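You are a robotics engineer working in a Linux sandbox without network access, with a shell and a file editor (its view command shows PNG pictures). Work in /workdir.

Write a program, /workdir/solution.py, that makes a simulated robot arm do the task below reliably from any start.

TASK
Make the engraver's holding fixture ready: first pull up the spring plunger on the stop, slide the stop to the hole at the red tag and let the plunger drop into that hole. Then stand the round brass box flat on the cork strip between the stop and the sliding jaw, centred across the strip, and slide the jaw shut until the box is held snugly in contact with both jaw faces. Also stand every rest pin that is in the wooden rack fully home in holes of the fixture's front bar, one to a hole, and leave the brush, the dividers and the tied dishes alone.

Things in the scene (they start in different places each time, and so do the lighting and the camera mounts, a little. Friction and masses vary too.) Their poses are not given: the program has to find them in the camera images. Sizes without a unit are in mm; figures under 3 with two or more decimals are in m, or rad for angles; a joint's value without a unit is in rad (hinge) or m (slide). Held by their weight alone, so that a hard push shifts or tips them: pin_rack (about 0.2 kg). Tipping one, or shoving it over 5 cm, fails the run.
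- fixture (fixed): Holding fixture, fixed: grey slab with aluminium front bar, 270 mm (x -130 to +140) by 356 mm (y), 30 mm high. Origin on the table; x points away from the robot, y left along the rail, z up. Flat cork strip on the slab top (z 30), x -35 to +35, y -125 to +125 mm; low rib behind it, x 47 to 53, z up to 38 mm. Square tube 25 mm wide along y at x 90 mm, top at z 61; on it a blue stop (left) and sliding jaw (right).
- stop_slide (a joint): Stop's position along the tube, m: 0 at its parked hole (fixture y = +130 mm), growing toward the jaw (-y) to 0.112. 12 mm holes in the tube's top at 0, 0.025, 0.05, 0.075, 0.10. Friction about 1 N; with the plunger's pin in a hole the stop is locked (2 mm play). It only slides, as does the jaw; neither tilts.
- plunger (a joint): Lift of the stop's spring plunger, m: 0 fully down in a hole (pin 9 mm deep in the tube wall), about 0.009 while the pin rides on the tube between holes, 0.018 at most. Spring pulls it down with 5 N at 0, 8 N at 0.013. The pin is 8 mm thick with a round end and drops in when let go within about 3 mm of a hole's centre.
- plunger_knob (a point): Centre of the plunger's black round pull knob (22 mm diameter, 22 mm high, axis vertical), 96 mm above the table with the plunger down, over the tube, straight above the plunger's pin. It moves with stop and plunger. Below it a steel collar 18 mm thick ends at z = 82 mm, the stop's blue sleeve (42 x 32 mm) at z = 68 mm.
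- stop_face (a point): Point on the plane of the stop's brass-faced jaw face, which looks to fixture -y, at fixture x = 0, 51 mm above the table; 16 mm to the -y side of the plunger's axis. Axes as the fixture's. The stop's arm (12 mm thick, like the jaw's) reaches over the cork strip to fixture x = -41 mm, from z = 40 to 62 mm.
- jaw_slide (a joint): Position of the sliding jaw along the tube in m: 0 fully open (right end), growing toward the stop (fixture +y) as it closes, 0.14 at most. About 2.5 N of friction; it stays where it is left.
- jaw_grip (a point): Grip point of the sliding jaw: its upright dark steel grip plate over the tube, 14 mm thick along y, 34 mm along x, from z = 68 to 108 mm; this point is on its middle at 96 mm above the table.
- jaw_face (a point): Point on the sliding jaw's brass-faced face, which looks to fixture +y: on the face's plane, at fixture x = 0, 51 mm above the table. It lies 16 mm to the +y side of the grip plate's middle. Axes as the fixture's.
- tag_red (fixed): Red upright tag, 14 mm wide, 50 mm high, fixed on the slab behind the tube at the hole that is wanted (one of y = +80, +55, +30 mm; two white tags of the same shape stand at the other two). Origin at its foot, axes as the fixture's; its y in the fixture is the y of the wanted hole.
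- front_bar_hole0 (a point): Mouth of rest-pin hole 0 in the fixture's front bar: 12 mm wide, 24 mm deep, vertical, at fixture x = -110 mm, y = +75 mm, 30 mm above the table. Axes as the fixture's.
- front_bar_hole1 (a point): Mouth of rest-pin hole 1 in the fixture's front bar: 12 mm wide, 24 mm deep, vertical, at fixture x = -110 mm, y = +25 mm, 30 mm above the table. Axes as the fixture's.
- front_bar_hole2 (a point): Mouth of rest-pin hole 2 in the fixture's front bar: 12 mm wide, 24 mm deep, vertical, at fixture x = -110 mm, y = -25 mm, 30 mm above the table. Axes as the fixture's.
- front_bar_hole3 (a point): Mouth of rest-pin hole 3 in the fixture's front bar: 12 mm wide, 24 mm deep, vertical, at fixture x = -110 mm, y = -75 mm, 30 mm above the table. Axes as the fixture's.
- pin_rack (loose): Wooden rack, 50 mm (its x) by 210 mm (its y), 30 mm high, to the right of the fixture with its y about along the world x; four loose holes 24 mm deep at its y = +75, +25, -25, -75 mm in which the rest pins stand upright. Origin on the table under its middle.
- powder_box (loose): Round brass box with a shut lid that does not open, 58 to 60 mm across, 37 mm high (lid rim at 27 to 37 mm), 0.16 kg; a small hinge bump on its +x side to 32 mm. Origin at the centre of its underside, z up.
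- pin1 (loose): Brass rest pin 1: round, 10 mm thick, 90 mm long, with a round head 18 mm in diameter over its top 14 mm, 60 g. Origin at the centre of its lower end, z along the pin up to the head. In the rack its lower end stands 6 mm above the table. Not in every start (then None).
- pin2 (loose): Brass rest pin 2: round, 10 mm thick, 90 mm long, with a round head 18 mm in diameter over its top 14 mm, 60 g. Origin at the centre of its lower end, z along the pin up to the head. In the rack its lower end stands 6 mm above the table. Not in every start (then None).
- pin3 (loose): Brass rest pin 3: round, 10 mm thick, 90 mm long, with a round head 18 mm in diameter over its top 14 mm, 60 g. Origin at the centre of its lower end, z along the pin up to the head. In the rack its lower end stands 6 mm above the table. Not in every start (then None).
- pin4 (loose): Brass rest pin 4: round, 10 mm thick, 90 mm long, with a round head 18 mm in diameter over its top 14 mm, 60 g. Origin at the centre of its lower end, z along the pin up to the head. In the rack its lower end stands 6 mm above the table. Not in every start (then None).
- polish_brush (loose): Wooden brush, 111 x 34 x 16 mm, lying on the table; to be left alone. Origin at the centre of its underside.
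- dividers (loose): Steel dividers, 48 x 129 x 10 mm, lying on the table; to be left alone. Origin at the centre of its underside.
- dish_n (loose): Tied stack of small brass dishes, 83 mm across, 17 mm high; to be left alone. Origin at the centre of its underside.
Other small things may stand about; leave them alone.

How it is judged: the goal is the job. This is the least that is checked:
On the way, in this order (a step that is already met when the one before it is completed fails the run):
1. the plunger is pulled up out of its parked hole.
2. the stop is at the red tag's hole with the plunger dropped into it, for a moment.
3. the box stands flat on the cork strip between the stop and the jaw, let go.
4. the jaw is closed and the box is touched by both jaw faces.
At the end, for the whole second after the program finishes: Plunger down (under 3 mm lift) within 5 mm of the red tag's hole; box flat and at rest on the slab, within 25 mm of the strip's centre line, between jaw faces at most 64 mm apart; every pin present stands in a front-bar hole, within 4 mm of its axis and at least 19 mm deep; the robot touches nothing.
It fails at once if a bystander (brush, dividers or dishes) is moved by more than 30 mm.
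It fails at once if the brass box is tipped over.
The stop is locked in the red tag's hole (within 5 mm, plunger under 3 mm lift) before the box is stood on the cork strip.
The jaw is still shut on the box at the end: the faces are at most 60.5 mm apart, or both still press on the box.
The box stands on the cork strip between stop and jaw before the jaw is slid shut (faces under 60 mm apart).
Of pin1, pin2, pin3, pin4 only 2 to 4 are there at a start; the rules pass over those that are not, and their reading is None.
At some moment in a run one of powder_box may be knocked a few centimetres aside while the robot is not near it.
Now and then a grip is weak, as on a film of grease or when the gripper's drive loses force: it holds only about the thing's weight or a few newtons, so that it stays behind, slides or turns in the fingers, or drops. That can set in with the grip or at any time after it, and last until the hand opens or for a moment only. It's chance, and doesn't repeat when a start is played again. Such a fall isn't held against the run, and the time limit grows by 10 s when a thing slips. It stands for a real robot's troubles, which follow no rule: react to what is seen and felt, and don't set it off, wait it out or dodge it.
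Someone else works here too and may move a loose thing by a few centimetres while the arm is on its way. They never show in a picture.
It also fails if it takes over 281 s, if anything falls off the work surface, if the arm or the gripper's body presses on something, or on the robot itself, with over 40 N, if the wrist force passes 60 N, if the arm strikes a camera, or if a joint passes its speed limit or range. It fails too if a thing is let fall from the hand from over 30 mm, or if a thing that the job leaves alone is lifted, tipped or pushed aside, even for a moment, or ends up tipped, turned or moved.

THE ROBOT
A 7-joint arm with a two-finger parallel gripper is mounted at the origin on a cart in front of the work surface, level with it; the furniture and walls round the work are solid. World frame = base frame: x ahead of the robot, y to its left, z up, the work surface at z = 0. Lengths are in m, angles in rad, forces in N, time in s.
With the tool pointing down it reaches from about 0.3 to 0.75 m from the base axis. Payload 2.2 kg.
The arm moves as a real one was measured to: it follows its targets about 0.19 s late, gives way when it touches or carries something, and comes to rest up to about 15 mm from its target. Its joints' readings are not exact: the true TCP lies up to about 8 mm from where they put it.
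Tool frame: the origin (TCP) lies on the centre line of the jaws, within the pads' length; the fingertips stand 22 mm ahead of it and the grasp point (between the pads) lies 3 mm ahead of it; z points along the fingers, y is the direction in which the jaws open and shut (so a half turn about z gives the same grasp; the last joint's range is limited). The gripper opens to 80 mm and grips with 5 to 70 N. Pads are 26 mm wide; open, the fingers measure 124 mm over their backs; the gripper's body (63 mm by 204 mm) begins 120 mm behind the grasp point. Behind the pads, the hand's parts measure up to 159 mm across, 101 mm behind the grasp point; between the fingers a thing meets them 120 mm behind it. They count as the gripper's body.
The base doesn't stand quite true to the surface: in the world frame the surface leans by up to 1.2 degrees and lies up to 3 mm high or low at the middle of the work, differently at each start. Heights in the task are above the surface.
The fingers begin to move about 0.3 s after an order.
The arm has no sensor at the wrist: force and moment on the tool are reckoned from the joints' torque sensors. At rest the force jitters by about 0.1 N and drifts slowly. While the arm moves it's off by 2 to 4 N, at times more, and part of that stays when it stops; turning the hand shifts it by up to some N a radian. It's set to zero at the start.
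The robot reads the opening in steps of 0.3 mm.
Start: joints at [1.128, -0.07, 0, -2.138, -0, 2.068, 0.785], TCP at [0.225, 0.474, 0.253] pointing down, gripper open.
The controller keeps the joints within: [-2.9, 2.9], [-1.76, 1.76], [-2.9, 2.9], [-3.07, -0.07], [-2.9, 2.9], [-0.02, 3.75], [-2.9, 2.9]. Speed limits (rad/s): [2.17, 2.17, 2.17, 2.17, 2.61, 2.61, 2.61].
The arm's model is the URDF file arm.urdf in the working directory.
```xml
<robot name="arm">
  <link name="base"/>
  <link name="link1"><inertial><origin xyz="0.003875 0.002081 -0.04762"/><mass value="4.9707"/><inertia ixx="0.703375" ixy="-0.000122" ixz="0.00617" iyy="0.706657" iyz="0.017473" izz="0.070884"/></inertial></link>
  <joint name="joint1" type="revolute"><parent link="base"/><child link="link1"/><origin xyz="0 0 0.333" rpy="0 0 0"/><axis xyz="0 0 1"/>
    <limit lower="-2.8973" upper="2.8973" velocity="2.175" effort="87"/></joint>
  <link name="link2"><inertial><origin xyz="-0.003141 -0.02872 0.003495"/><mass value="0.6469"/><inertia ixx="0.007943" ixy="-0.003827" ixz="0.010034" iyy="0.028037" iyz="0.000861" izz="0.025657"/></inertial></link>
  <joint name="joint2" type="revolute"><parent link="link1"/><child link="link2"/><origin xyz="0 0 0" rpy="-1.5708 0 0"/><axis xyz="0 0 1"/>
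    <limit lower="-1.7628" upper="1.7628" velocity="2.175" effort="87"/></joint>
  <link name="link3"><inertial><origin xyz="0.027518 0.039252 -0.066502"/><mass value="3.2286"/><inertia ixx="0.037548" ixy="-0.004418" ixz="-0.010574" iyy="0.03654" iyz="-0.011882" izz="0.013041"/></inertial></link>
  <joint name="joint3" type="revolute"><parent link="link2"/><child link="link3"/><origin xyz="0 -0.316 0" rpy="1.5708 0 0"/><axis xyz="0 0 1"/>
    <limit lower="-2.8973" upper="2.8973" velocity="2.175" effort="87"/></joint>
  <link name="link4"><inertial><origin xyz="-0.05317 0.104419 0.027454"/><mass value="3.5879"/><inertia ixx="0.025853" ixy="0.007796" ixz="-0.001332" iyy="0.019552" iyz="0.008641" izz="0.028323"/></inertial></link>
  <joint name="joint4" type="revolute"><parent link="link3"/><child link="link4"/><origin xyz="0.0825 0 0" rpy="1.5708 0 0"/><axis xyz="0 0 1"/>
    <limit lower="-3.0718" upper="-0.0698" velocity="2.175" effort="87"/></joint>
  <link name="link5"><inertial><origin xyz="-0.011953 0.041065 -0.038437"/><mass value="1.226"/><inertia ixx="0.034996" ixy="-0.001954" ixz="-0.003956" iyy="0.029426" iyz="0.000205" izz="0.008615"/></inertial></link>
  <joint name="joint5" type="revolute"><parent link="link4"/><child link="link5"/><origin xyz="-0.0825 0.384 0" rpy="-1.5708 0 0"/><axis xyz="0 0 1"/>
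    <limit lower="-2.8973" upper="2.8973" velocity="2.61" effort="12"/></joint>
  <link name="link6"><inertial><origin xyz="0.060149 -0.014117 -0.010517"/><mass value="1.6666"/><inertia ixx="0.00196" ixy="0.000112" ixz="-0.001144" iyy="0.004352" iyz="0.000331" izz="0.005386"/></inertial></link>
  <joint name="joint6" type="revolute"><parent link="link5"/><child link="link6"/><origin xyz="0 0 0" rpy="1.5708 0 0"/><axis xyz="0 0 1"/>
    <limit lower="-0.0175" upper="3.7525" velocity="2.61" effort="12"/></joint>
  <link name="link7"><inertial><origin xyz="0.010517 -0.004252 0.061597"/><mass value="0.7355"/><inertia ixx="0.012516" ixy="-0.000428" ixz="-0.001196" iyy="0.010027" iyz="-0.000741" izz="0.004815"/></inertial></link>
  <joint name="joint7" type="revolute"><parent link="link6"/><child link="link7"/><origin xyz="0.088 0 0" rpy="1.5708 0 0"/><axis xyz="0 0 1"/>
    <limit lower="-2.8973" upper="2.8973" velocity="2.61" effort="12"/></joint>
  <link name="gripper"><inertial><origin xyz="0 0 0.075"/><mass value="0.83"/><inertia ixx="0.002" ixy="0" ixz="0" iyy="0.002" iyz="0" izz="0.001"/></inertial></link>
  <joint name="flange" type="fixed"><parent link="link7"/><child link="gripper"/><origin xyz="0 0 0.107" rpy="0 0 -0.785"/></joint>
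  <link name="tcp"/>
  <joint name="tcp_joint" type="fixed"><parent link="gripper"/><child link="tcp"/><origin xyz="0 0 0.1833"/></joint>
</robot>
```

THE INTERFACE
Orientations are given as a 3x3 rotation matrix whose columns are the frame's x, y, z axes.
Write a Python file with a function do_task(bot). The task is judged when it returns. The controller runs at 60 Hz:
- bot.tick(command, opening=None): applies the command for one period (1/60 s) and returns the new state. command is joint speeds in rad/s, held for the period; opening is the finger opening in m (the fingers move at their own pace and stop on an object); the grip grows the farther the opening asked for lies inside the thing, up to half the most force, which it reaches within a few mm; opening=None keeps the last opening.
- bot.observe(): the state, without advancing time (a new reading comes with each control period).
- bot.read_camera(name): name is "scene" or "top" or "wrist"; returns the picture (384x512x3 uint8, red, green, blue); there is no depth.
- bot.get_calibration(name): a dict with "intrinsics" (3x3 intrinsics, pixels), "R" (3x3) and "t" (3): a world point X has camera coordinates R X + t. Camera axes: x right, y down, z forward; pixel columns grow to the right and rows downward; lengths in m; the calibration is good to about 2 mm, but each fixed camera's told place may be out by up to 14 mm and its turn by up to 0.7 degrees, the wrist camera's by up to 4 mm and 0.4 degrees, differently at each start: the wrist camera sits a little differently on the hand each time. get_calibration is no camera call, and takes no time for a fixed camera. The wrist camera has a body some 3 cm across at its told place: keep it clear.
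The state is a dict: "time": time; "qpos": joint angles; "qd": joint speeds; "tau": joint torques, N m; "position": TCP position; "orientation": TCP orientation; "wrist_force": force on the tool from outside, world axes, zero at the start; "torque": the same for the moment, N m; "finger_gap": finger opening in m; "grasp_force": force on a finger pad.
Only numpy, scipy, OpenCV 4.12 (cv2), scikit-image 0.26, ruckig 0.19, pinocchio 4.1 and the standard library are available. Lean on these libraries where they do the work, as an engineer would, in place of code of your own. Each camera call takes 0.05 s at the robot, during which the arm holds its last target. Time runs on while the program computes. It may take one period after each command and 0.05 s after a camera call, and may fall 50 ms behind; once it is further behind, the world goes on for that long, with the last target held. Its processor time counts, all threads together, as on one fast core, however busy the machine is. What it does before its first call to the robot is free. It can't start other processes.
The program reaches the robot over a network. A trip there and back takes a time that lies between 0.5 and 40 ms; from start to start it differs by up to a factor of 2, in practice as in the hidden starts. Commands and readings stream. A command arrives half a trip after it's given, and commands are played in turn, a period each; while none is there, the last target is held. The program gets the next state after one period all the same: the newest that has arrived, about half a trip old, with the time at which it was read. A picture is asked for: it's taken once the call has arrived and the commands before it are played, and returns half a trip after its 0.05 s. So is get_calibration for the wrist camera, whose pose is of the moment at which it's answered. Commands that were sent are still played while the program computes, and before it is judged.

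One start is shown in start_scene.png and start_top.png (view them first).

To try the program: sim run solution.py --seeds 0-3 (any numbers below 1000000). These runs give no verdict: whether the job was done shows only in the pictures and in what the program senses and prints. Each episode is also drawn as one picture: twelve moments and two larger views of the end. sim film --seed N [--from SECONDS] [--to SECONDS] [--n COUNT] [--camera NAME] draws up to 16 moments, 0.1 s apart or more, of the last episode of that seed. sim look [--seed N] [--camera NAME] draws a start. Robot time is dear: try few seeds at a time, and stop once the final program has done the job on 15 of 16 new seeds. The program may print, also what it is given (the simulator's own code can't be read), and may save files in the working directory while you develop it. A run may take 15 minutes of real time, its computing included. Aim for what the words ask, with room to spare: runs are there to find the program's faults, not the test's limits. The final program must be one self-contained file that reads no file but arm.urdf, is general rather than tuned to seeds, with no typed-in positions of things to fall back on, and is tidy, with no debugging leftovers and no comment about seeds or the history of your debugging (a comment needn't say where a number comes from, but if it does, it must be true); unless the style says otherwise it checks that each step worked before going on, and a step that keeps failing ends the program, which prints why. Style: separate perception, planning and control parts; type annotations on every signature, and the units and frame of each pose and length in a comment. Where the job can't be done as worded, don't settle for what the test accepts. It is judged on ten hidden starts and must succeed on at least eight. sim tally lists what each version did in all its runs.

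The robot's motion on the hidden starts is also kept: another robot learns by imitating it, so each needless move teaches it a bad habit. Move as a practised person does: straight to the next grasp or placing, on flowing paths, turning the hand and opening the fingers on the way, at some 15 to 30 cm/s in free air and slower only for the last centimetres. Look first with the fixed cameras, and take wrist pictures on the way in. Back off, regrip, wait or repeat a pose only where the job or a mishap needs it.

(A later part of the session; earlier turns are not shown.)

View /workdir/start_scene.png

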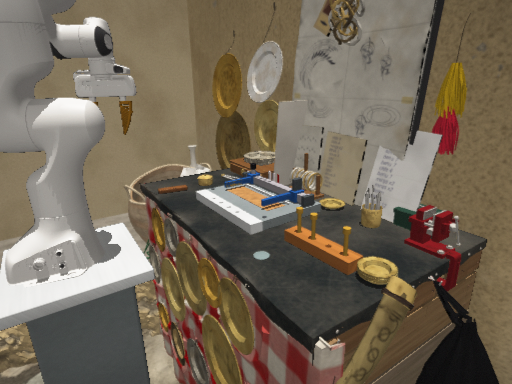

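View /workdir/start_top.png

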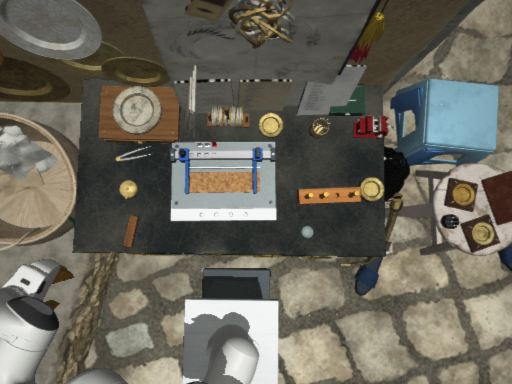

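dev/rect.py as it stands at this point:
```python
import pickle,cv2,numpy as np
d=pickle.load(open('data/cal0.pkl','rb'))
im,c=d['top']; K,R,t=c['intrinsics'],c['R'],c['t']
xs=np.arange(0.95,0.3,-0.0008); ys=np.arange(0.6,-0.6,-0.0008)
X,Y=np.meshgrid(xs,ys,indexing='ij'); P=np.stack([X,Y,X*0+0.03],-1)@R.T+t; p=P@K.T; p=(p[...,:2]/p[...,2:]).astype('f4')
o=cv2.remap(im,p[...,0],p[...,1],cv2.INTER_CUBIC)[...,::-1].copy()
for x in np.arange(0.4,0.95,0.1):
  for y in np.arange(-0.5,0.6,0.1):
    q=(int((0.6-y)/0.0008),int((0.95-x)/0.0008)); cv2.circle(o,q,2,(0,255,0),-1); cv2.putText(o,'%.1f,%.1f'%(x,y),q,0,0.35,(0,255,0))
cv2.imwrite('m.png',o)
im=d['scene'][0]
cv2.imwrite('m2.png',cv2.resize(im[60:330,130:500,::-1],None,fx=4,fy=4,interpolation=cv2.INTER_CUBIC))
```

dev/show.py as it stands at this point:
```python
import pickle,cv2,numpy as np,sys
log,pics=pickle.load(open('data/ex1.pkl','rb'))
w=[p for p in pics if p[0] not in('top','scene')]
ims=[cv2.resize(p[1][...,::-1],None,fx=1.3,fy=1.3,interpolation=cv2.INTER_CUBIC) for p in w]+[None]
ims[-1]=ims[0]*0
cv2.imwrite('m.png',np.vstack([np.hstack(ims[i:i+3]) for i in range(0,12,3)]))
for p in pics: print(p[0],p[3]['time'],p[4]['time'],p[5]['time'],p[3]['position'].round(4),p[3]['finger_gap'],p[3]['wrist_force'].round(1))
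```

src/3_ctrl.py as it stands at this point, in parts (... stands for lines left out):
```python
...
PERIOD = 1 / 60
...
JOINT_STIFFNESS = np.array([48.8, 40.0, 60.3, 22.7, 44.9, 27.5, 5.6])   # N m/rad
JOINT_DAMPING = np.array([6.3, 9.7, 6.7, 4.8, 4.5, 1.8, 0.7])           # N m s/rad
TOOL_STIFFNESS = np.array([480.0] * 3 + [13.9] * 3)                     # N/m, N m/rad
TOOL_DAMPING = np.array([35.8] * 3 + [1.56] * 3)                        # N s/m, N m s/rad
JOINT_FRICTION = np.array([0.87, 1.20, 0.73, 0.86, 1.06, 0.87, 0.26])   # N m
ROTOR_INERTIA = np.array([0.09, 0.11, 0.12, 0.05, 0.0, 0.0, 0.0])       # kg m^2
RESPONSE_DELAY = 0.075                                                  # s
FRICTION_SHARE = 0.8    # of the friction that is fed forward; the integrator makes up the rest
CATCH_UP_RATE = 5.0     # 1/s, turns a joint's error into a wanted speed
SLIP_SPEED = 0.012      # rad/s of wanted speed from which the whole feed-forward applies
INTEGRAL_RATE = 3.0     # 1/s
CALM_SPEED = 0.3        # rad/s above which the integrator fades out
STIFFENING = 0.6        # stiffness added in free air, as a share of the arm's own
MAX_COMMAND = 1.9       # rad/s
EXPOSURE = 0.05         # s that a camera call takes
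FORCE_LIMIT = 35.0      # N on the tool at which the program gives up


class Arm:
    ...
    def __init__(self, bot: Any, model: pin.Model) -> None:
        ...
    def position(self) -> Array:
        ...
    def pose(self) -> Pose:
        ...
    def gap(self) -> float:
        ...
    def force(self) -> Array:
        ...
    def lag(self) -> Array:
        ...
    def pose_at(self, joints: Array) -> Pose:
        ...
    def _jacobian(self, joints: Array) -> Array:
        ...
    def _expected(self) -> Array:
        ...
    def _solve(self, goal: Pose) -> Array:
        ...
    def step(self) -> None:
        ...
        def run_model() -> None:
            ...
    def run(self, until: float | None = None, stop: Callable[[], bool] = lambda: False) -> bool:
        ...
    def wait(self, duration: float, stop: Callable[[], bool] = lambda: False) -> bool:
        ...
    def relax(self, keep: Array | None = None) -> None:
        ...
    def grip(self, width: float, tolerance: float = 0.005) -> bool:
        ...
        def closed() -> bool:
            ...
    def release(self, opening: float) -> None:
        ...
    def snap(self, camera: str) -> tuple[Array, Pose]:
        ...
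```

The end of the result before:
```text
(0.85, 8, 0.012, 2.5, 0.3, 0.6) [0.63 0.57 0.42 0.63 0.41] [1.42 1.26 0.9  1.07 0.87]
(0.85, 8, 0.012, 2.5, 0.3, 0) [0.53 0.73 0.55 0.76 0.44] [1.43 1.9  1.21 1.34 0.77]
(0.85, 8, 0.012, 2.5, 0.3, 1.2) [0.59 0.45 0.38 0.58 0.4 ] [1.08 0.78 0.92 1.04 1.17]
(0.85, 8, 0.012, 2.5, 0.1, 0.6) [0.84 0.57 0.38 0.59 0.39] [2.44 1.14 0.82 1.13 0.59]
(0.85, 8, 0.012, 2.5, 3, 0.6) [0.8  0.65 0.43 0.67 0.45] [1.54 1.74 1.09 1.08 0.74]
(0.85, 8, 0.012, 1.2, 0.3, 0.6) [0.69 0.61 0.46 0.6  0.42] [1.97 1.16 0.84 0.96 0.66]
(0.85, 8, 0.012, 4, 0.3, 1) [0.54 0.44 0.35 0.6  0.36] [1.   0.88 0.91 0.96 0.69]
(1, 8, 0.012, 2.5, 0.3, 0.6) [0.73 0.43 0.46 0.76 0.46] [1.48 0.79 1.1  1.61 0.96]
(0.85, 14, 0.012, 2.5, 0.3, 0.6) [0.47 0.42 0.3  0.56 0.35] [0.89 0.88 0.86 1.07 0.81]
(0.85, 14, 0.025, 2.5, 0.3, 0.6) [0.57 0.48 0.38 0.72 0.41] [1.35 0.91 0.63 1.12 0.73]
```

```bash
cd /workdir; sed -i 's/^FRICTION_SHARE = 0.8 /FRICTION_SHARE = 0.85/; s/^CATCH_UP_RATE = 5.0 /CATCH_UP_RATE = 12.0/; s/^INTEGRAL_RATE = 3.0/INTEGRAL_RATE = 3.5/; s/^STIFFENING = 0.6/STIFFENING = 1.0/' src/3_ctrl.py
cat > src/1_perc.py <<'E'
# ======================================================================================
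# Perception
# ======================================================================================

# Weights on red, green and blue that bring out one kind of surface.
LIGHT = np.array([1.0, 1.0, 1.0]) / 3
WARM = np.array([1.0, 0.0, -1.0])
BLUE = -WARM
YELLOW = np.array([-0.8, 2.0, -1.2])
OCHRE = np.array([1.0, 0.0, -2.2])
MIN_EDGE = 4.0      # least step of such a weighted colour per pixel that counts as an edge
EDGE_NOISE = 0.6    # pixels

# A finger's outline as the wrist camera sees it, measured in its pictures. Each row is a corner:
# tool x, distance outward from the finger's inner face, tool z (m).
FINGER = 1e-3 * np.array([
    [-13, 0, -85], [-13, 0, 22], [13, 0, 22], [13, -0.8, 22], [13, 12.9, -2], [13, 24.5, -28],
    [13, 32.9, -56], [13, 37.2, -80], [13, 39.1, -100.4], [4, 38.7, -100.9],
    [11, 18, -102.6], [11, 7, -102.5]])
FINGER_EDGES = ((0, 1, 14), (1, 2, 5), (3, 4, 5), (4, 5, 6), (5, 6, 4), (7, 8, 5), (8, 9, 3),
                (10, 11, 4))   # two corners and a number of samples


@dataclass(frozen=True)
class View:
    """A picture with the geometry it was taken in."""
    rgb: Array
    intrinsics: Array             # pixels
    camera: Pose                  # in the world
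    tool: Pose | None = None      # in the world; wrist pictures only
    hidden: Array | None = None   # non-zero at pixels behind the fingers

    @property
    def eye(self) -> Array:
        """The camera's place (m, world)."""
        return self.camera[:3, 3]

    def project(self, points: Array) -> Array:
        """Pixels (column, row) of points (m, world)."""
        rays = local(self.camera, points) @ self.intrinsics.T
        return rays[..., :2] / np.maximum(rays[..., 2:], 1e-3)

    def colours(self, pixels: Array) -> Array:
        """Colours at a 2-D grid of pixels."""
        return cv2.remap(self.rgb, pixels.astype(np.float32), None, cv2.INTER_LINEAR,
                         borderMode=cv2.BORDER_REPLICATE)

    def shows(self, pixels: Array) -> Array:
        """Which of these pixels lie in the picture and clear of the fingers."""
        limit = np.array(self.rgb.shape[1::-1]) - 3
        clipped = np.clip(pixels, 2, limit)
        inside = (clipped[..., 0] == pixels[..., 0]) & (clipped[..., 1] == pixels[..., 1])
        if self.hidden is None:
            return inside
        return inside & (self.hidden[clipped[..., 1].astype(int), clipped[..., 0].astype(int)] == 0)

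    def sample(self, points: Array) -> tuple[Array, Array]:
        """Colours at a 2-D grid of points (m, world), and which of them are in view."""
        pixels = self.project(points)
        return self.colours(pixels), self.shows(pixels)


# ---- Kinds of surface, told by hue so that shadows matter little; each gives 0 to 1 ----

def ramp(value: Array, low: float, high: float) -> Array:
    """0 at `low`, 1 at `high`, clipped beyond."""
    return np.clip((value - low) / (high - low), 0.0, 1.0)


def is_warm(rgb: Array) -> Array:
    """Cork, wood or brass."""
    return ramp(rgb @ WARM / (rgb[..., 0] + rgb[..., 2] + 20), 0.10, 0.20)


def is_brass(rgb: Array) -> Array:
    """Warm, and yellower than wood."""
    yellowness = (rgb[..., 1] - rgb[..., 2]) / np.maximum(rgb @ WARM, 1.0)
    return is_warm(rgb) * ramp(yellowness, 0.48, 0.60)


def is_wood(rgb: Array) -> Array:
    """Warm, and redder than brass."""
    return is_warm(rgb) - is_brass(rgb)


def is_blue(rgb: Array) -> Array:
    """The paint of the stop and the jaw."""
    return ramp(rgb @ BLUE / (rgb[..., 0] + rgb[..., 2] + 20), 0.10, 0.25)


def is_red(rgb: Array) -> Array:
    """The red tag."""
    return ramp((rgb[..., 0] - rgb[..., 1]) / (rgb[..., 0] + rgb[..., 1] + 20), 0.05, 0.35)


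# ---- Coarse search: slide a drawing of a thing over a plan view of the picture ----

Region = Callable[[Array, Array], Array]   # (x, y) in a thing's frame (m) -> inside or not
Trait = tuple[Callable[[Array], Array], Region, Region]   # a surface, where it is, where it is not


def rectangle(half_x: float, half_y: float, x0: float = 0.0, y0: float = 0.0) -> Region:
    """A rectangle by half sizes and centre (m, a thing's frame)."""
    return lambda x, y: (np.abs(x - x0) < half_x) & (np.abs(y - y0) < half_y)


def disc(radius: float) -> Region:
    """A disc (m) about a thing's origin."""
    return lambda x, y: np.hypot(x, y) < radius


def search(view: View, plane: Pose, span: Sequence[float], size: float, cell: float,
           traits: Sequence[Trait], yaws: Sequence[float] = (0.0,),
           allowed: Callable[[Array], Array] | None = None) -> tuple[Pose, float]:
    """Best place for a flat thing in the x-y plane of `plane` (a pose in the world), within
    `span` (m, x and y) of its origin. `size` (m) bounds the drawing about the thing's origin,
    `cell` (m) is the grid, and `allowed` tells which world points may belong to the thing.
    Returns the thing's pose in the world and a score that is 1 for a perfect match."""
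    margin = int(np.ceil(size / cell))
    xs, ys = (cell * np.arange(-n, n + 1) for n in (np.asarray(span) / cell).astype(int) + margin)
    grid = plane[:3, 3] + xs[:, None, None] * plane[:3, 0] + ys[None, :, None] * plane[:3, 1]
    rgb, seen = view.sample(grid)
    if allowed is not None:
        seen &= allowed(grid)
    maps = [(surface(rgb) * seen).astype(np.float32) for surface, _, _ in traits]
    u, v = np.meshgrid(*[cell * np.arange(-margin, margin + 1)] * 2, indexing="ij")
    best = (-np.inf, plane)
    for yaw in yaws:
        x, y = u * np.cos(yaw) + v * np.sin(yaw), v * np.cos(yaw) - u * np.sin(yaw)
        score = 0.0
        for picture, (_, inner, outer) in zip(maps, traits):
            inside = inner(x, y)
            around = outer(x, y) & ~inside
            kernel = (inside / inside.sum() - around / around.sum()).astype(np.float32)
            score = score + cv2.matchTemplate(picture, kernel, cv2.TM_CCORR) / len(traits)
        _, peak, _, (j, i) = cv2.minMaxLoc(score)
        if peak > best[0]:
            best = (peak, plane @ make_pose((xs[i + margin], ys[j + margin], 0), (0, 0, yaw)))
    return best[1], best[0]


# ---- Fine fit: move a model's edges onto the picture's edges ----
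# Edges are rows of: a point (m), the edge's direction there, and colour weights that give a
# higher value on the edge's left, as the camera sees it, than on its right.

def line(start: Sequence[float], end: Sequence[float], count: int, colour: Array) -> Array:
    """Edges along a straight line (m), its ends left out."""
    start, end = np.asarray(start, float), np.asarray(end, float)
    edges = np.empty((count, 9))
    edges[:, :3] = start + ((np.arange(count) + 1.0) / (count + 1))[:, None] * (end - start)
    edges[:, 3:6], edges[:, 6:] = unit(end - start), colour
    return edges


def ring(centre: Sequence[float], radius: float, count: int, colour: Array) -> Array:
    """Edges round a level circle (m) that is seen from above and has `colour` inside."""
    angles = np.arange(count) * 2 * np.pi / count
    outward = np.c_[np.cos(angles), np.sin(angles), np.zeros(count)]
    return np.c_[centre + radius * outward, -outward[:, 1], outward[:, 0], np.zeros(count),
                 np.tile(colour, (count, 1))]


def skyline(edges: Array, eye: Array, drop: float) -> Array:
    """Turn the rim of an upright solid's top into its outline from `eye` (m, the same frame):
    where a wall faces the eye, the outline is that wall's foot, `drop` (m) lower."""
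    towards = eye - edges[:, :3]
    facing = edges[:, 4] * towards[:, 0] - edges[:, 3] * towards[:, 1] > 0
    return edges - np.outer(facing, [0, 0, drop, 0, 0, 0, 0, 0, 0])


def border(xs: Sequence[float], ys: Sequence[float], z: float, spacing: float,
           colour: Array) -> Array:
    """Edges round a level rectangle (m) that is seen from above and has `colour` inside."""
    corners = np.array([(xs[0], ys[0], z), (xs[1], ys[0], z), (xs[1], ys[1], z), (xs[0], ys[1], z)])
    return np.vstack([line(a, b, max(2, int(np.linalg.norm(b - a) / spacing)), colour)
                      for a, b in zip(corners, np.roll(corners, -1, axis=0))])


def placed(pose: Pose, edges: Array) -> Array:
    """Edges of a pose's own frame, in its outer frame."""
    return np.c_[apply(pose, edges[:, :3]), edges[:, 3:6] @ pose[:3, :3].T, edges[:, 6:]]


def find_edges(view: View, edges: Array, reach: int) -> tuple[Array, Array, Array, Array]:
    """Look up to `reach` pixels to either side of each model edge (world). Returns the pixels
    found, the directions searched along, which edges are in view and which were found."""
    pixels = view.project(edges[:, :3])
    along = unit(view.project(edges[:, :3] + 1e-4 * edges[:, 3:6]) - pixels)
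    left = np.c_[along[:, 1], -along[:, 0]]
    steps = np.arange(-reach - 2, reach + 3)
    profile = view.colours(pixels[:, None] + steps[:, None] * left[:, None])
    profile = np.einsum("nsc,nc->ns", profile, edges[:, 6:])
    slope = (profile[:, 2:] - profile[:, :-2]) / 2
    nearness = 1 - 0.5 * (steps[2:-2] / reach) ** 2
    peak = np.argmax(slope[:, 1:-1] * nearness, axis=1) + 1
    low, top, high = (slope[np.arange(len(edges)), peak + k] for k in (-1, 0, 1))
    offset = steps[peak + 1] + np.clip(0.5 * (low - high) / np.minimum(low - 2 * top + high, -1e-6),
                                       -1.0, 1.0)
    found = pixels + offset[:, None] * left
    shown = view.shows(pixels) & view.shows(found)
    return found, left, shown, shown & (top > MIN_EDGE)


def fit_edges(view: View, model: Callable[[Array], Array], spread: Sequence[float],
              reaches: Sequence[int]) -> tuple[Array, Array]:
    """Fit the parameters of a model that gives edges in the world. They start at zero and are
    expected within `spread`; `reaches` are the search widths (pixels) of the rounds.
    Returns the parameters and which edges ended up on an edge of the picture."""
    spread = np.asarray(spread, float)
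    scaled = np.zeros(len(spread))
    for reach in reaches:
        edges = model(scaled * spread)
        found, left, _, usable = find_edges(view, edges, reach)
        pixels = view.project(edges[:, :3])
        slopes = np.array([((view.project(model((scaled + 1e-2 * e) * spread)[:, :3]) - pixels)
                            * left).sum(axis=1) / 1e-2 for e in np.eye(len(spread))]).T
        miss = ((found - pixels) * left).sum(axis=1)
        change = np.zeros(len(spread))
        for tolerance in np.geomspace(reach, max(0.7, reach / 4), 4):
            weight = usable / (1 + ((miss - slopes @ change) / tolerance) ** 2) ** 2 / EDGE_NOISE ** 2
            change = np.linalg.solve(slopes.T * weight @ slopes + np.eye(len(spread)),
                                     slopes.T @ (weight * miss) - scaled)
        scaled += change
    return scaled * spread, usable & (np.abs(miss - slopes @ change) < 1.0)


def fit_pose(view: View, guess: Pose, edges: Array, spread: Sequence[float],
             reaches: Sequence[int]) -> tuple[Pose, Array]:
    """Fit a rigid thing's pose in the world. `spread` is along (m) and about (rad) its axes."""
    change, matched = fit_edges(view, lambda p: placed(guess @ make_pose(p[:3], p[3:]), edges),
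                                spread, reaches)
    return guess @ make_pose(change[:3], change[3:]), matched


# ---- The cameras ----

def told_camera(calibration: dict[str, Array]) -> Pose:
    """A camera's pose in the world as its calibration tells it."""
    pose = np.eye(4)
    pose[:3, :3] = np.asarray(calibration["R"]).T
    pose[:3, 3] = -pose[:3, :3] @ calibration["t"]
    return pose


def finger_corners(gap: float, side: int) -> Array:
    """Outline corners (m, tool frame) of the finger on the +y (1) or -y (-1) side."""
    return (FINGER + (0, gap / 2, 0)) * (1, side, 1)


class WristCamera:
    """The wrist camera, with its true place on the hand found from how it sees the fingers."""

    def __init__(self, picture: Array, calibration: dict[str, Array], tool: Pose,
                 gap: float) -> None:
        self.intrinsics = np.asarray(calibration["intrinsics"])
        told = np.linalg.inv(tool) @ told_camera(calibration)
        edges = np.vstack([line(corners[a], corners[b], count, -side * OCHRE)
                           for side in (-1, 1) for corners in [finger_corners(gap, side)]
                           for a, b, count in FINGER_EDGES])
        view = View(picture.astype(np.float32), self.intrinsics, np.eye(4))
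        seen, matched = fit_pose(view, np.eye(4), placed(np.linalg.inv(told), edges),
                                 [0.002] * 3 + [0.003] * 3, (18, 12, 6, 3, 2))
        if matched.sum() < 40:
            raise StepFailed("the wrist camera does not show the fingers")
        self.mount = told @ np.linalg.inv(seen)   # camera in the tool frame

    def view(self, picture: Array, tool: Pose, gap: float) -> View:
        """A wrist picture taken with the tool at this pose (world) and finger opening (m)."""
        hidden = np.zeros(picture.shape[:2], np.uint8)
        view = View(picture.astype(np.float32), self.intrinsics, tool @ self.mount, tool, hidden)
        for side in (-1, 1):
            corners = finger_corners(gap, side)
            base = corners[[0, 8]] * (1, 1, 0) + (0, 0, -0.115)
            pixels = view.project(apply(tool, np.vstack([corners, base]))).round().astype(np.int32)
            hull = cv2.convexHull(pixels)
            cv2.fillConvexPoly(hidden, hull, 1)
            cv2.polylines(hidden, [hull], True, 1, 4)
        return view


# ---- The fixture ----

def raised(pose: Pose, height: float) -> Pose:
    """A pose moved along its own z axis (m)."""
    return pose @ make_pose((0, 0, height))


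def search_fixture(view: View, guess: Pose, span: Sequence[float],
                   yaws: Sequence[float]) -> Pose | None:
    """Rough pose in the world of the fixture, by its cork strip and its parked stop."""
    stop_y = STOP_PARKED_Y - FACE_OFFSET + ARM_THICK / 2
    traits = [(is_warm, rectangle(CORK_HALF_X, 0.105), rectangle(0.075, 0.160)),
              (is_blue, rectangle(0.055, 0.008, 0.015, stop_y), rectangle(0.055, 0.03, 0.015, stop_y))]
    pose, score = search(view, raised(guess, 0.04), span, 0.18, 0.005, traits, yaws)
    return raised(pose, -0.04) if score > 0.25 else None


def fixture_edges(eye: Array) -> Array:
    """The fixture's own edges as seen from `eye` (m), all in the fixture's frame."""
    slab = border(SLAB_X, (-SLAB_HALF_Y, SLAB_HALF_Y), SLAB_TOP, 0.012, LIGHT)
    slab = slab[skyline(slab, eye, SLAB_TOP)[:, 2] == SLAB_TOP]
    tube = border((TUBE_X - TUBE_HALF, TUBE_X + TUBE_HALF), (-0.1, 0.1), TUBE_TOP, 0.012, LIGHT)
    return np.vstack([
        *(ring((BAR_HOLE_X, y, SLAB_TOP), HOLE_RADIUS, 14, -LIGHT) for y in HOLE_YS),
        slab, tube[tube[:, 4] != 0],
        line((BAR_BACK_X, -SLAB_HALF_Y, SLAB_TOP), (BAR_BACK_X, SLAB_HALF_Y, SLAB_TOP), 30, LIGHT),
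        line((CORK_HALF_X, -0.11, SLAB_TOP), (CORK_HALF_X, 0.11, SLAB_TOP), 22, WARM),
        line((-CORK_HALF_X, 0.11, SLAB_TOP), (-CORK_HALF_X, -0.11, SLAB_TOP), 22, WARM)])


def fit_fixture(view: View, guess: Pose, spread: Sequence[float],
                reaches: Sequence[int]) -> Pose | None:
    """The fixture's pose in the world, or None if too little of it is seen."""
    pose, matched = fit_pose(view, guess, fixture_edges(local(guess, view.eye)), spread, reaches)
    return pose if matched.sum() >= 45 else None


def find_slider(view: View, fixture: Pose, side: int, y_range: Sequence[float]) -> float | None:
    """Fixture y (m) of the plunger's axis (side -1) or of the jaw's grip plate (side 1), looked
    for in `y_range`. `side` is the direction along y in which that slider's face looks."""
    arm_ys = sorted((side * FACE_OFFSET, side * (FACE_OFFSET - ARM_THICK)))
    sleeve_x = TUBE_X - SLEEVE_HALF_X
    ys = np.arange(y_range[0], y_range[1], 0.001)
    grid = np.stack(np.broadcast_arrays(np.linspace(ARM_END_X + 0.005, sleeve_x, 24),
                                        ys[:, None] + np.mean(arm_ys), ARM_TOP), axis=-1)
    rgb, seen = view.sample(apply(fixture, grid))
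    blue = np.convolve((is_blue(rgb) * seen).mean(axis=1), np.hanning(15) / 7, "same")
    if blue.max() < 0.15:
        return None
    guess = fixture @ make_pose((0, ys[np.argmax(blue)], 0))
    eye = local(guess, view.eye)
    arm = border((ARM_END_X, sleeve_x), arm_ys, ARM_TOP, 0.004, BLUE)
    arm = arm[arm[:, 3] != 0]
    outline = skyline(arm, eye, ARM_TOP - ARM_BOTTOM)
    is_back = np.abs(arm[:, 1]) < FACE_OFFSET - ARM_THICK / 2
    edges = outline[is_back | (outline[:, 2] == ARM_TOP)]   # the face is brass, not blue
    pose, matched = fit_pose(view, guess, edges, [1e-6, 0.005] + [1e-6] * 4, (10, 4, 2))
    return float(local(fixture, pose[:3, 3])[1]) if matched.sum() >= 8 else None


def find_tag(view: View, fixture: Pose) -> float | None:
    """Fixture y (m) of the red tag."""
    patch = np.array([(TAG_X + x, y, z) for x in (-0.004, 0, 0.004) for y in (-0.004, 0, 0.004)
                      for z in np.linspace(0.04, 0.078, 6)])
    rgb, seen = view.sample(apply(fixture, np.array([patch + (0, y, 0) for y in TAG_YS])))
    redness = (is_red(rgb) * seen).mean(axis=1)
    second, first = np.sort(redness)[-2:]
    return TAG_YS[int(np.argmax(redness))] if first > 0.1 and first > 2 * second else None


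# ---- The box ----

def search_box(view: View, guess: Pose, span: Sequence[float],
               allowed: Callable[[Array], Array] | None = None) -> Pose | None:
    """Rough pose in the world of the box, standing at the height of `guess`."""
    lift = 0.7 * BOX_HEIGHT
    pose, score = search(view, raised(guess, lift), span, 0.045, 0.003,
                         [(is_brass, disc(BOX_RADIUS), disc(0.042))], allowed=allowed)
    return raised(pose, -lift) if score > 0.3 else None


def fit_box(view: View, guess: Pose) -> Pose | None:
    """The box's pose in the world; its turn is left as in `guess`."""
    edges = skyline(ring((0, 0, BOX_HEIGHT - 0.002), BOX_RADIUS, 60, YELLOW),
                    local(guess, view.eye), BOX_HEIGHT - 0.004)
    pose, matched = fit_pose(view, guess, edges, [0.006, 0.006, 0.0005] + [1e-6] * 3, (8, 4, 2))
    return pose if matched.sum() >= 15 else None


def find_hinge(view: View, box: Pose) -> float | None:
    """World heading (rad, modulo pi) of the line through the box's hinge and the clasp opposite."""
    angles = np.radians(np.arange(0, 360, 3))
    radii = BOX_RADIUS + np.linspace(-0.001, 0.006, 15)
    grid = np.stack(np.broadcast_arrays(np.outer(np.cos(angles), radii),
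                                        np.outer(np.sin(angles), radii), 0.029), axis=-1)
    rgb, seen = view.sample(apply(box, grid))
    extent = is_warm(rgb).sum(axis=1) * (radii[1] - radii[0])
    around = np.maximum(np.roll(extent, 5), np.roll(extent, -5))
    clear = seen.all(axis=1)
    bump = np.maximum(extent - around, 0) * (clear & np.roll(clear, 5) & np.roll(clear, -5))
    bump = (bump + np.roll(bump, 1) + np.roll(bump, -1)).reshape(2, -1).sum(axis=0) / 3
    return heading(box) + angles[np.argmax(bump)] if bump.max() > 0.001 else None


# ---- The rack and the pins ----

def search_rack(view: View, guess: Pose, span: Sequence[float], yaws: Sequence[float],
                allowed: Callable[[Array], Array]) -> Pose | None:
    """Rough pose in the world of the rack."""
    traits = [(is_wood, rectangle(RACK_HALF_X, RACK_HALF_Y),
               rectangle(RACK_HALF_X + 0.02, RACK_HALF_Y + 0.02))]
    pose, score = search(view, raised(guess, RACK_TOP), span, 0.135, 0.005, traits, yaws, allowed)
    return raised(pose, -RACK_TOP) if score > 0.2 else None


def fit_rack(view: View, guess: Pose, height_spread: float) -> Pose | None:
    """The rack's pose in the world; its height is expected within `height_spread` (m)."""
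    rim = border((-RACK_HALF_X, RACK_HALF_X), (-RACK_HALF_Y, RACK_HALF_Y), RACK_TOP, 0.005, WARM)
    edges = skyline(rim, local(guess, view.eye), RACK_TOP)
    pose, matched = fit_pose(view, guess, edges, [0.005, 0.005, height_spread, 1e-3, 1e-3, 0.05],
                             (8, 4, 2))
    return pose if matched.sum() >= 30 else None


def pins_shown(view: View, holder: Pose, x: float) -> Array:
    """For the four holes at this x (m) of the rack or fixture: how much of a standing pin's
    upper half shows as brass (0 to 1), or NaN where that is out of view."""
    grid = np.stack(np.broadcast_arrays(x, np.array(HOLE_YS)[:, None],
                                        np.linspace(0.045, PIN_TOP_Z, 12)), axis=-1)
    rgb, seen = view.sample(apply(holder, grid))
    share = (is_brass(rgb) * seen).sum(axis=1) / np.maximum(seen.sum(axis=1), 1)
    return np.where(seen.mean(axis=1) > 0.6, share, np.nan)


def fit_head(view: View, guess: Pose) -> Pose | None:
    """Pose in the world of a standing pin's top, at the height of `guess`."""
    pose, matched = fit_pose(view, guess, ring((0, 0, 0), HEAD_RADIUS, 32, YELLOW),
                             [0.005, 0.005] + [1e-6] * 4, (7, 3, 2))
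    return pose if matched.sum() >= 14 else None


E
cat > dev/lib.py <<'E'
import sys,types,pickle,cv2,numpy as np,time,glob
np.set_printoptions(precision=2,suppress=True,linewidth=170)
def load():
    S=types.ModuleType('S'); sys.modules['S']=S
    exec(compile(''.join(open(f).read() for f in sorted(glob.glob('src/*.py'))),'solution.py','exec'),S.__dict__); return S
S=load()
CALLS=[]
_fit=S.fit_edges
def fit_edges(view,model,spread,reaches):
    p,m=_fit(view,model,spread,reaches); CALLS.append((view,model(p),m)); return p,m
S.fit_edges=fit_edges
def draw(view,calls,k=2):
    z=cv2.resize(view.rgb[...,::-1].astype('u1'),None,fx=k,fy=k,interpolation=cv2.INTER_CUBIC)
    for v,e,m in calls:
        if v is not view: continue
        for p,ok in zip(v.project(e[:,:3]),m):
            if abs(p).max()<2000: cv2.circle(z,tuple((((p+.5)*k-.5)*4).astype(int)),5,(0,255,0) if ok else (0,0,255),-1,cv2.LINE_AA,2)
    return z
def sheet(ims,path,n=2):
    ims=list(ims)+[ims[0]*0]*(-len(ims)%n); cv2.imwrite(path,np.vstack([np.hstack(ims[i:i+n]) for i in range(0,len(ims),n)]))
def pp(T):
    import pinocchio as pin
    return None if T is None else (T[:3,3]*1e3).round(1).tolist()+np.degrees(pin.log3(T[:3,:3])).round(2).tolist()
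E
cat > dev/t1.py <<'E'
import sys; sys.path.insert(0,'dev')
from lib import *
d=pickle.load(open('data/cal0.pkl','rb')); log,pics=pickle.load(open('data/ex1.pkl','rb'))
def T(s): M=np.eye(4); M[:3,:3]=s['orientation']; M[:3,3]=s['position']; return M
t=time.time(); W=S.WristCamera(*d['wrist'],T(d['s']),d['s']['finger_gap']); print('mount',pp(W.mount),time.time()-t)
im,c=d['top']; top=S.View(im.astype('f4'),c['intrinsics'],S.told_camera(c))
mid=S.make_pose((.53,0,0))
t=time.time(); fx=S.search_fixture(top,mid,(.15,.3),np.radians(np.arange(-20,21,4))); print(pp(fx),time.time()-t)
fx=S.fit_fixture(top,fx,[.006,.006,1e-4,1e-4,1e-4,.04],(4,2,2)); print(pp(fx),time.time()-t, S.find_tag(top,fx),S.find_slider(top,fx,1,(-.14,0)),S.find_slider(top,fx,-1,(.02,.14)))
off=lambda P:~(lambda l:(abs(l[...,0]-.005)<.135)&(abs(l[...,1])<.178))(S.local(fx,P))
t=time.time(); bx=S.search_box(top,mid,(.2,.48),off); print('box',pp(bx),time.time()-t)
t=time.time(); rk=S.search_rack(top,mid,(.2,.45),np.radians(np.arange(-90,90,6)),off); print('rack',pp(rk),time.time()-t); rk=S.fit_rack(top,rk,1e-4); print(pp(rk),S.pins_shown(top,rk,0))
ims=[]; F=None
for p in pics:
    if p[0] in('top','scene'): continue
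    v=W.view(p[1],T(p[3]),p[3]['finger_gap']); print('--',p[0]); t=time.time()
    if p[0].startswith('box'):
        b=S.search_box(v,bx,(.07,.07)); b=S.fit_box(v,b); print(pp(b),np.degrees(S.find_hinge(v,b) or np.nan))
    else:
        if F is None:
            F=S.search_fixture(v,fx,(.04,.04),[0]); print('coarse',pp(F)); F=S.fit_fixture(v,F,[.006,.006,.005,.012,.012,.015],(10,6,3,2))
        F=S.fit_fixture(v,F,[.003,.003,.003,.006,.006,.006],(6,3,2)); print(pp(F),CALLS[-1][2].sum(),S.find_tag(v,F),S.find_slider(v,F,1,(-.14,0)),S.find_slider(v,F,-1,(.02,.14)))
        if p[0].startswith('rack'):
            r=S.search_rack(v,rk,(.06,.06),np.radians([-10,-5,0,5,10]),off); r=S.fit_rack(v,r,.005); print('rack',pp(r),S.pins_shown(v,r,0))
            for y in S.HOLE_YS:
                h=S.fit_head(v,r@S.make_pose((0,y,.096))); print(None if h is None else S.local(r,h[:3,3])*1e3)
    print('t',round(time.time()-t,3)); ims.append(draw(v,CALLS))
sheet([draw(top,CALLS)]+ims[1:6],'m.png'); sheet(ims[6:]+ims[:1],'m2.png')
E
python dev/t1.py
```

View /workdir/m.png

```text
mount [76.7, -15.3, -163.4, -11.64, -11.51, 89.63] 0.015134811401367188
[535.0, 0.0, 0.0, 0.0, 0.0, 0.0] 0.041071176528930664
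[536.5, 0.0, -0.0, 0.0, 0.0, -1.09] 0.05159115791320801 0.08 -0.1258533704116637 0.12831377500801813
box [500.0, 375.0, 0.0, 0.0, 0.0, 0.0] 0.023306608200073242
rack [535.0, -305.0, 0.0, 0.0, -0.0, -6.0] 0.04212069511413574
[535.6, -308.0, -0.0, 0.0, -0.01, -5.8] [0.98 0.94 0.93 0.9 ]
-- box
[518.3, 361.7, -0.3, -0.0, -0.0, -0.0] 27.0
t 0.01
-- box2
[517.9, 360.6, -0.1, -0.0, 0.0, 0.0] 21.0
t 0.01
-- knobfar
coarse [556.1, -20.4, -0.0, 0.0, 0.0, -1.09]
[552.6, -19.3, 3.9, -0.49, 0.82, -0.7] 166 0.08 -0.12602860839101496 0.1310174061631908
t 0.054
-- knob
[551.9, -19.3, 2.8, -0.33, 0.82, -0.5] 52 0.08 None 0.13020774717623854
t 0.01
-- cork
[552.6, -22.6, 3.9, -0.93, 0.83, -0.76] 124 0.08 None 0.1310125002086811
t 0.024
-- jaw
[549.8, -25.6, -0.5, -1.26, 0.91, -0.92] 171 None -0.1260801229982986 None
t 0.02
-- rack0
[546.8, -27.1, -2.4, -1.04, 1.15, -0.92] 162 None -0.12793570745919985 None
rack [543.5, -335.5, -6.7, -0.0, -0.0, -5.8] [0.95 0.78 0.51 0.3 ]
[ 2.17 75.82 96.  ]
[ 2.07 23.3  96.  ]
[  2.08 -29.63  96.  ]
None
t 0.083
-- rack1
[546.8, -25.3, -2.7, -1.04, 1.17, -0.8] 140 None -0.12827327474686379 None
rack [545.4, -334.1, 6.4, -0.0, -0.01, -5.64] [0.96 0.82 0.73 0.8 ]
[ 3.7  77.18 96.  ]
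None
[  3.66 -21.21  96.  ]
None
t 0.074
-- rack2
[547.0, -24.5, -2.3, -1.0, 0.71, -0.75] 59 None -0.12462230330919827 None
rack [550.1, -318.9, 8.1, -0.0, -0.01, -5.59] [0.82 0.   0.    nan]
None
None
None
None
t 0.072
-- bar1
[552.4, -20.8, 4.4, -0.85, 0.51, -0.7] 132 None None 0.1286886492243408
t 0.017
-- bar0
[552.3, -21.1, 4.8, -0.96, 0.09, -0.74] 161 None None 0.12890942420460935
t 0.017
```

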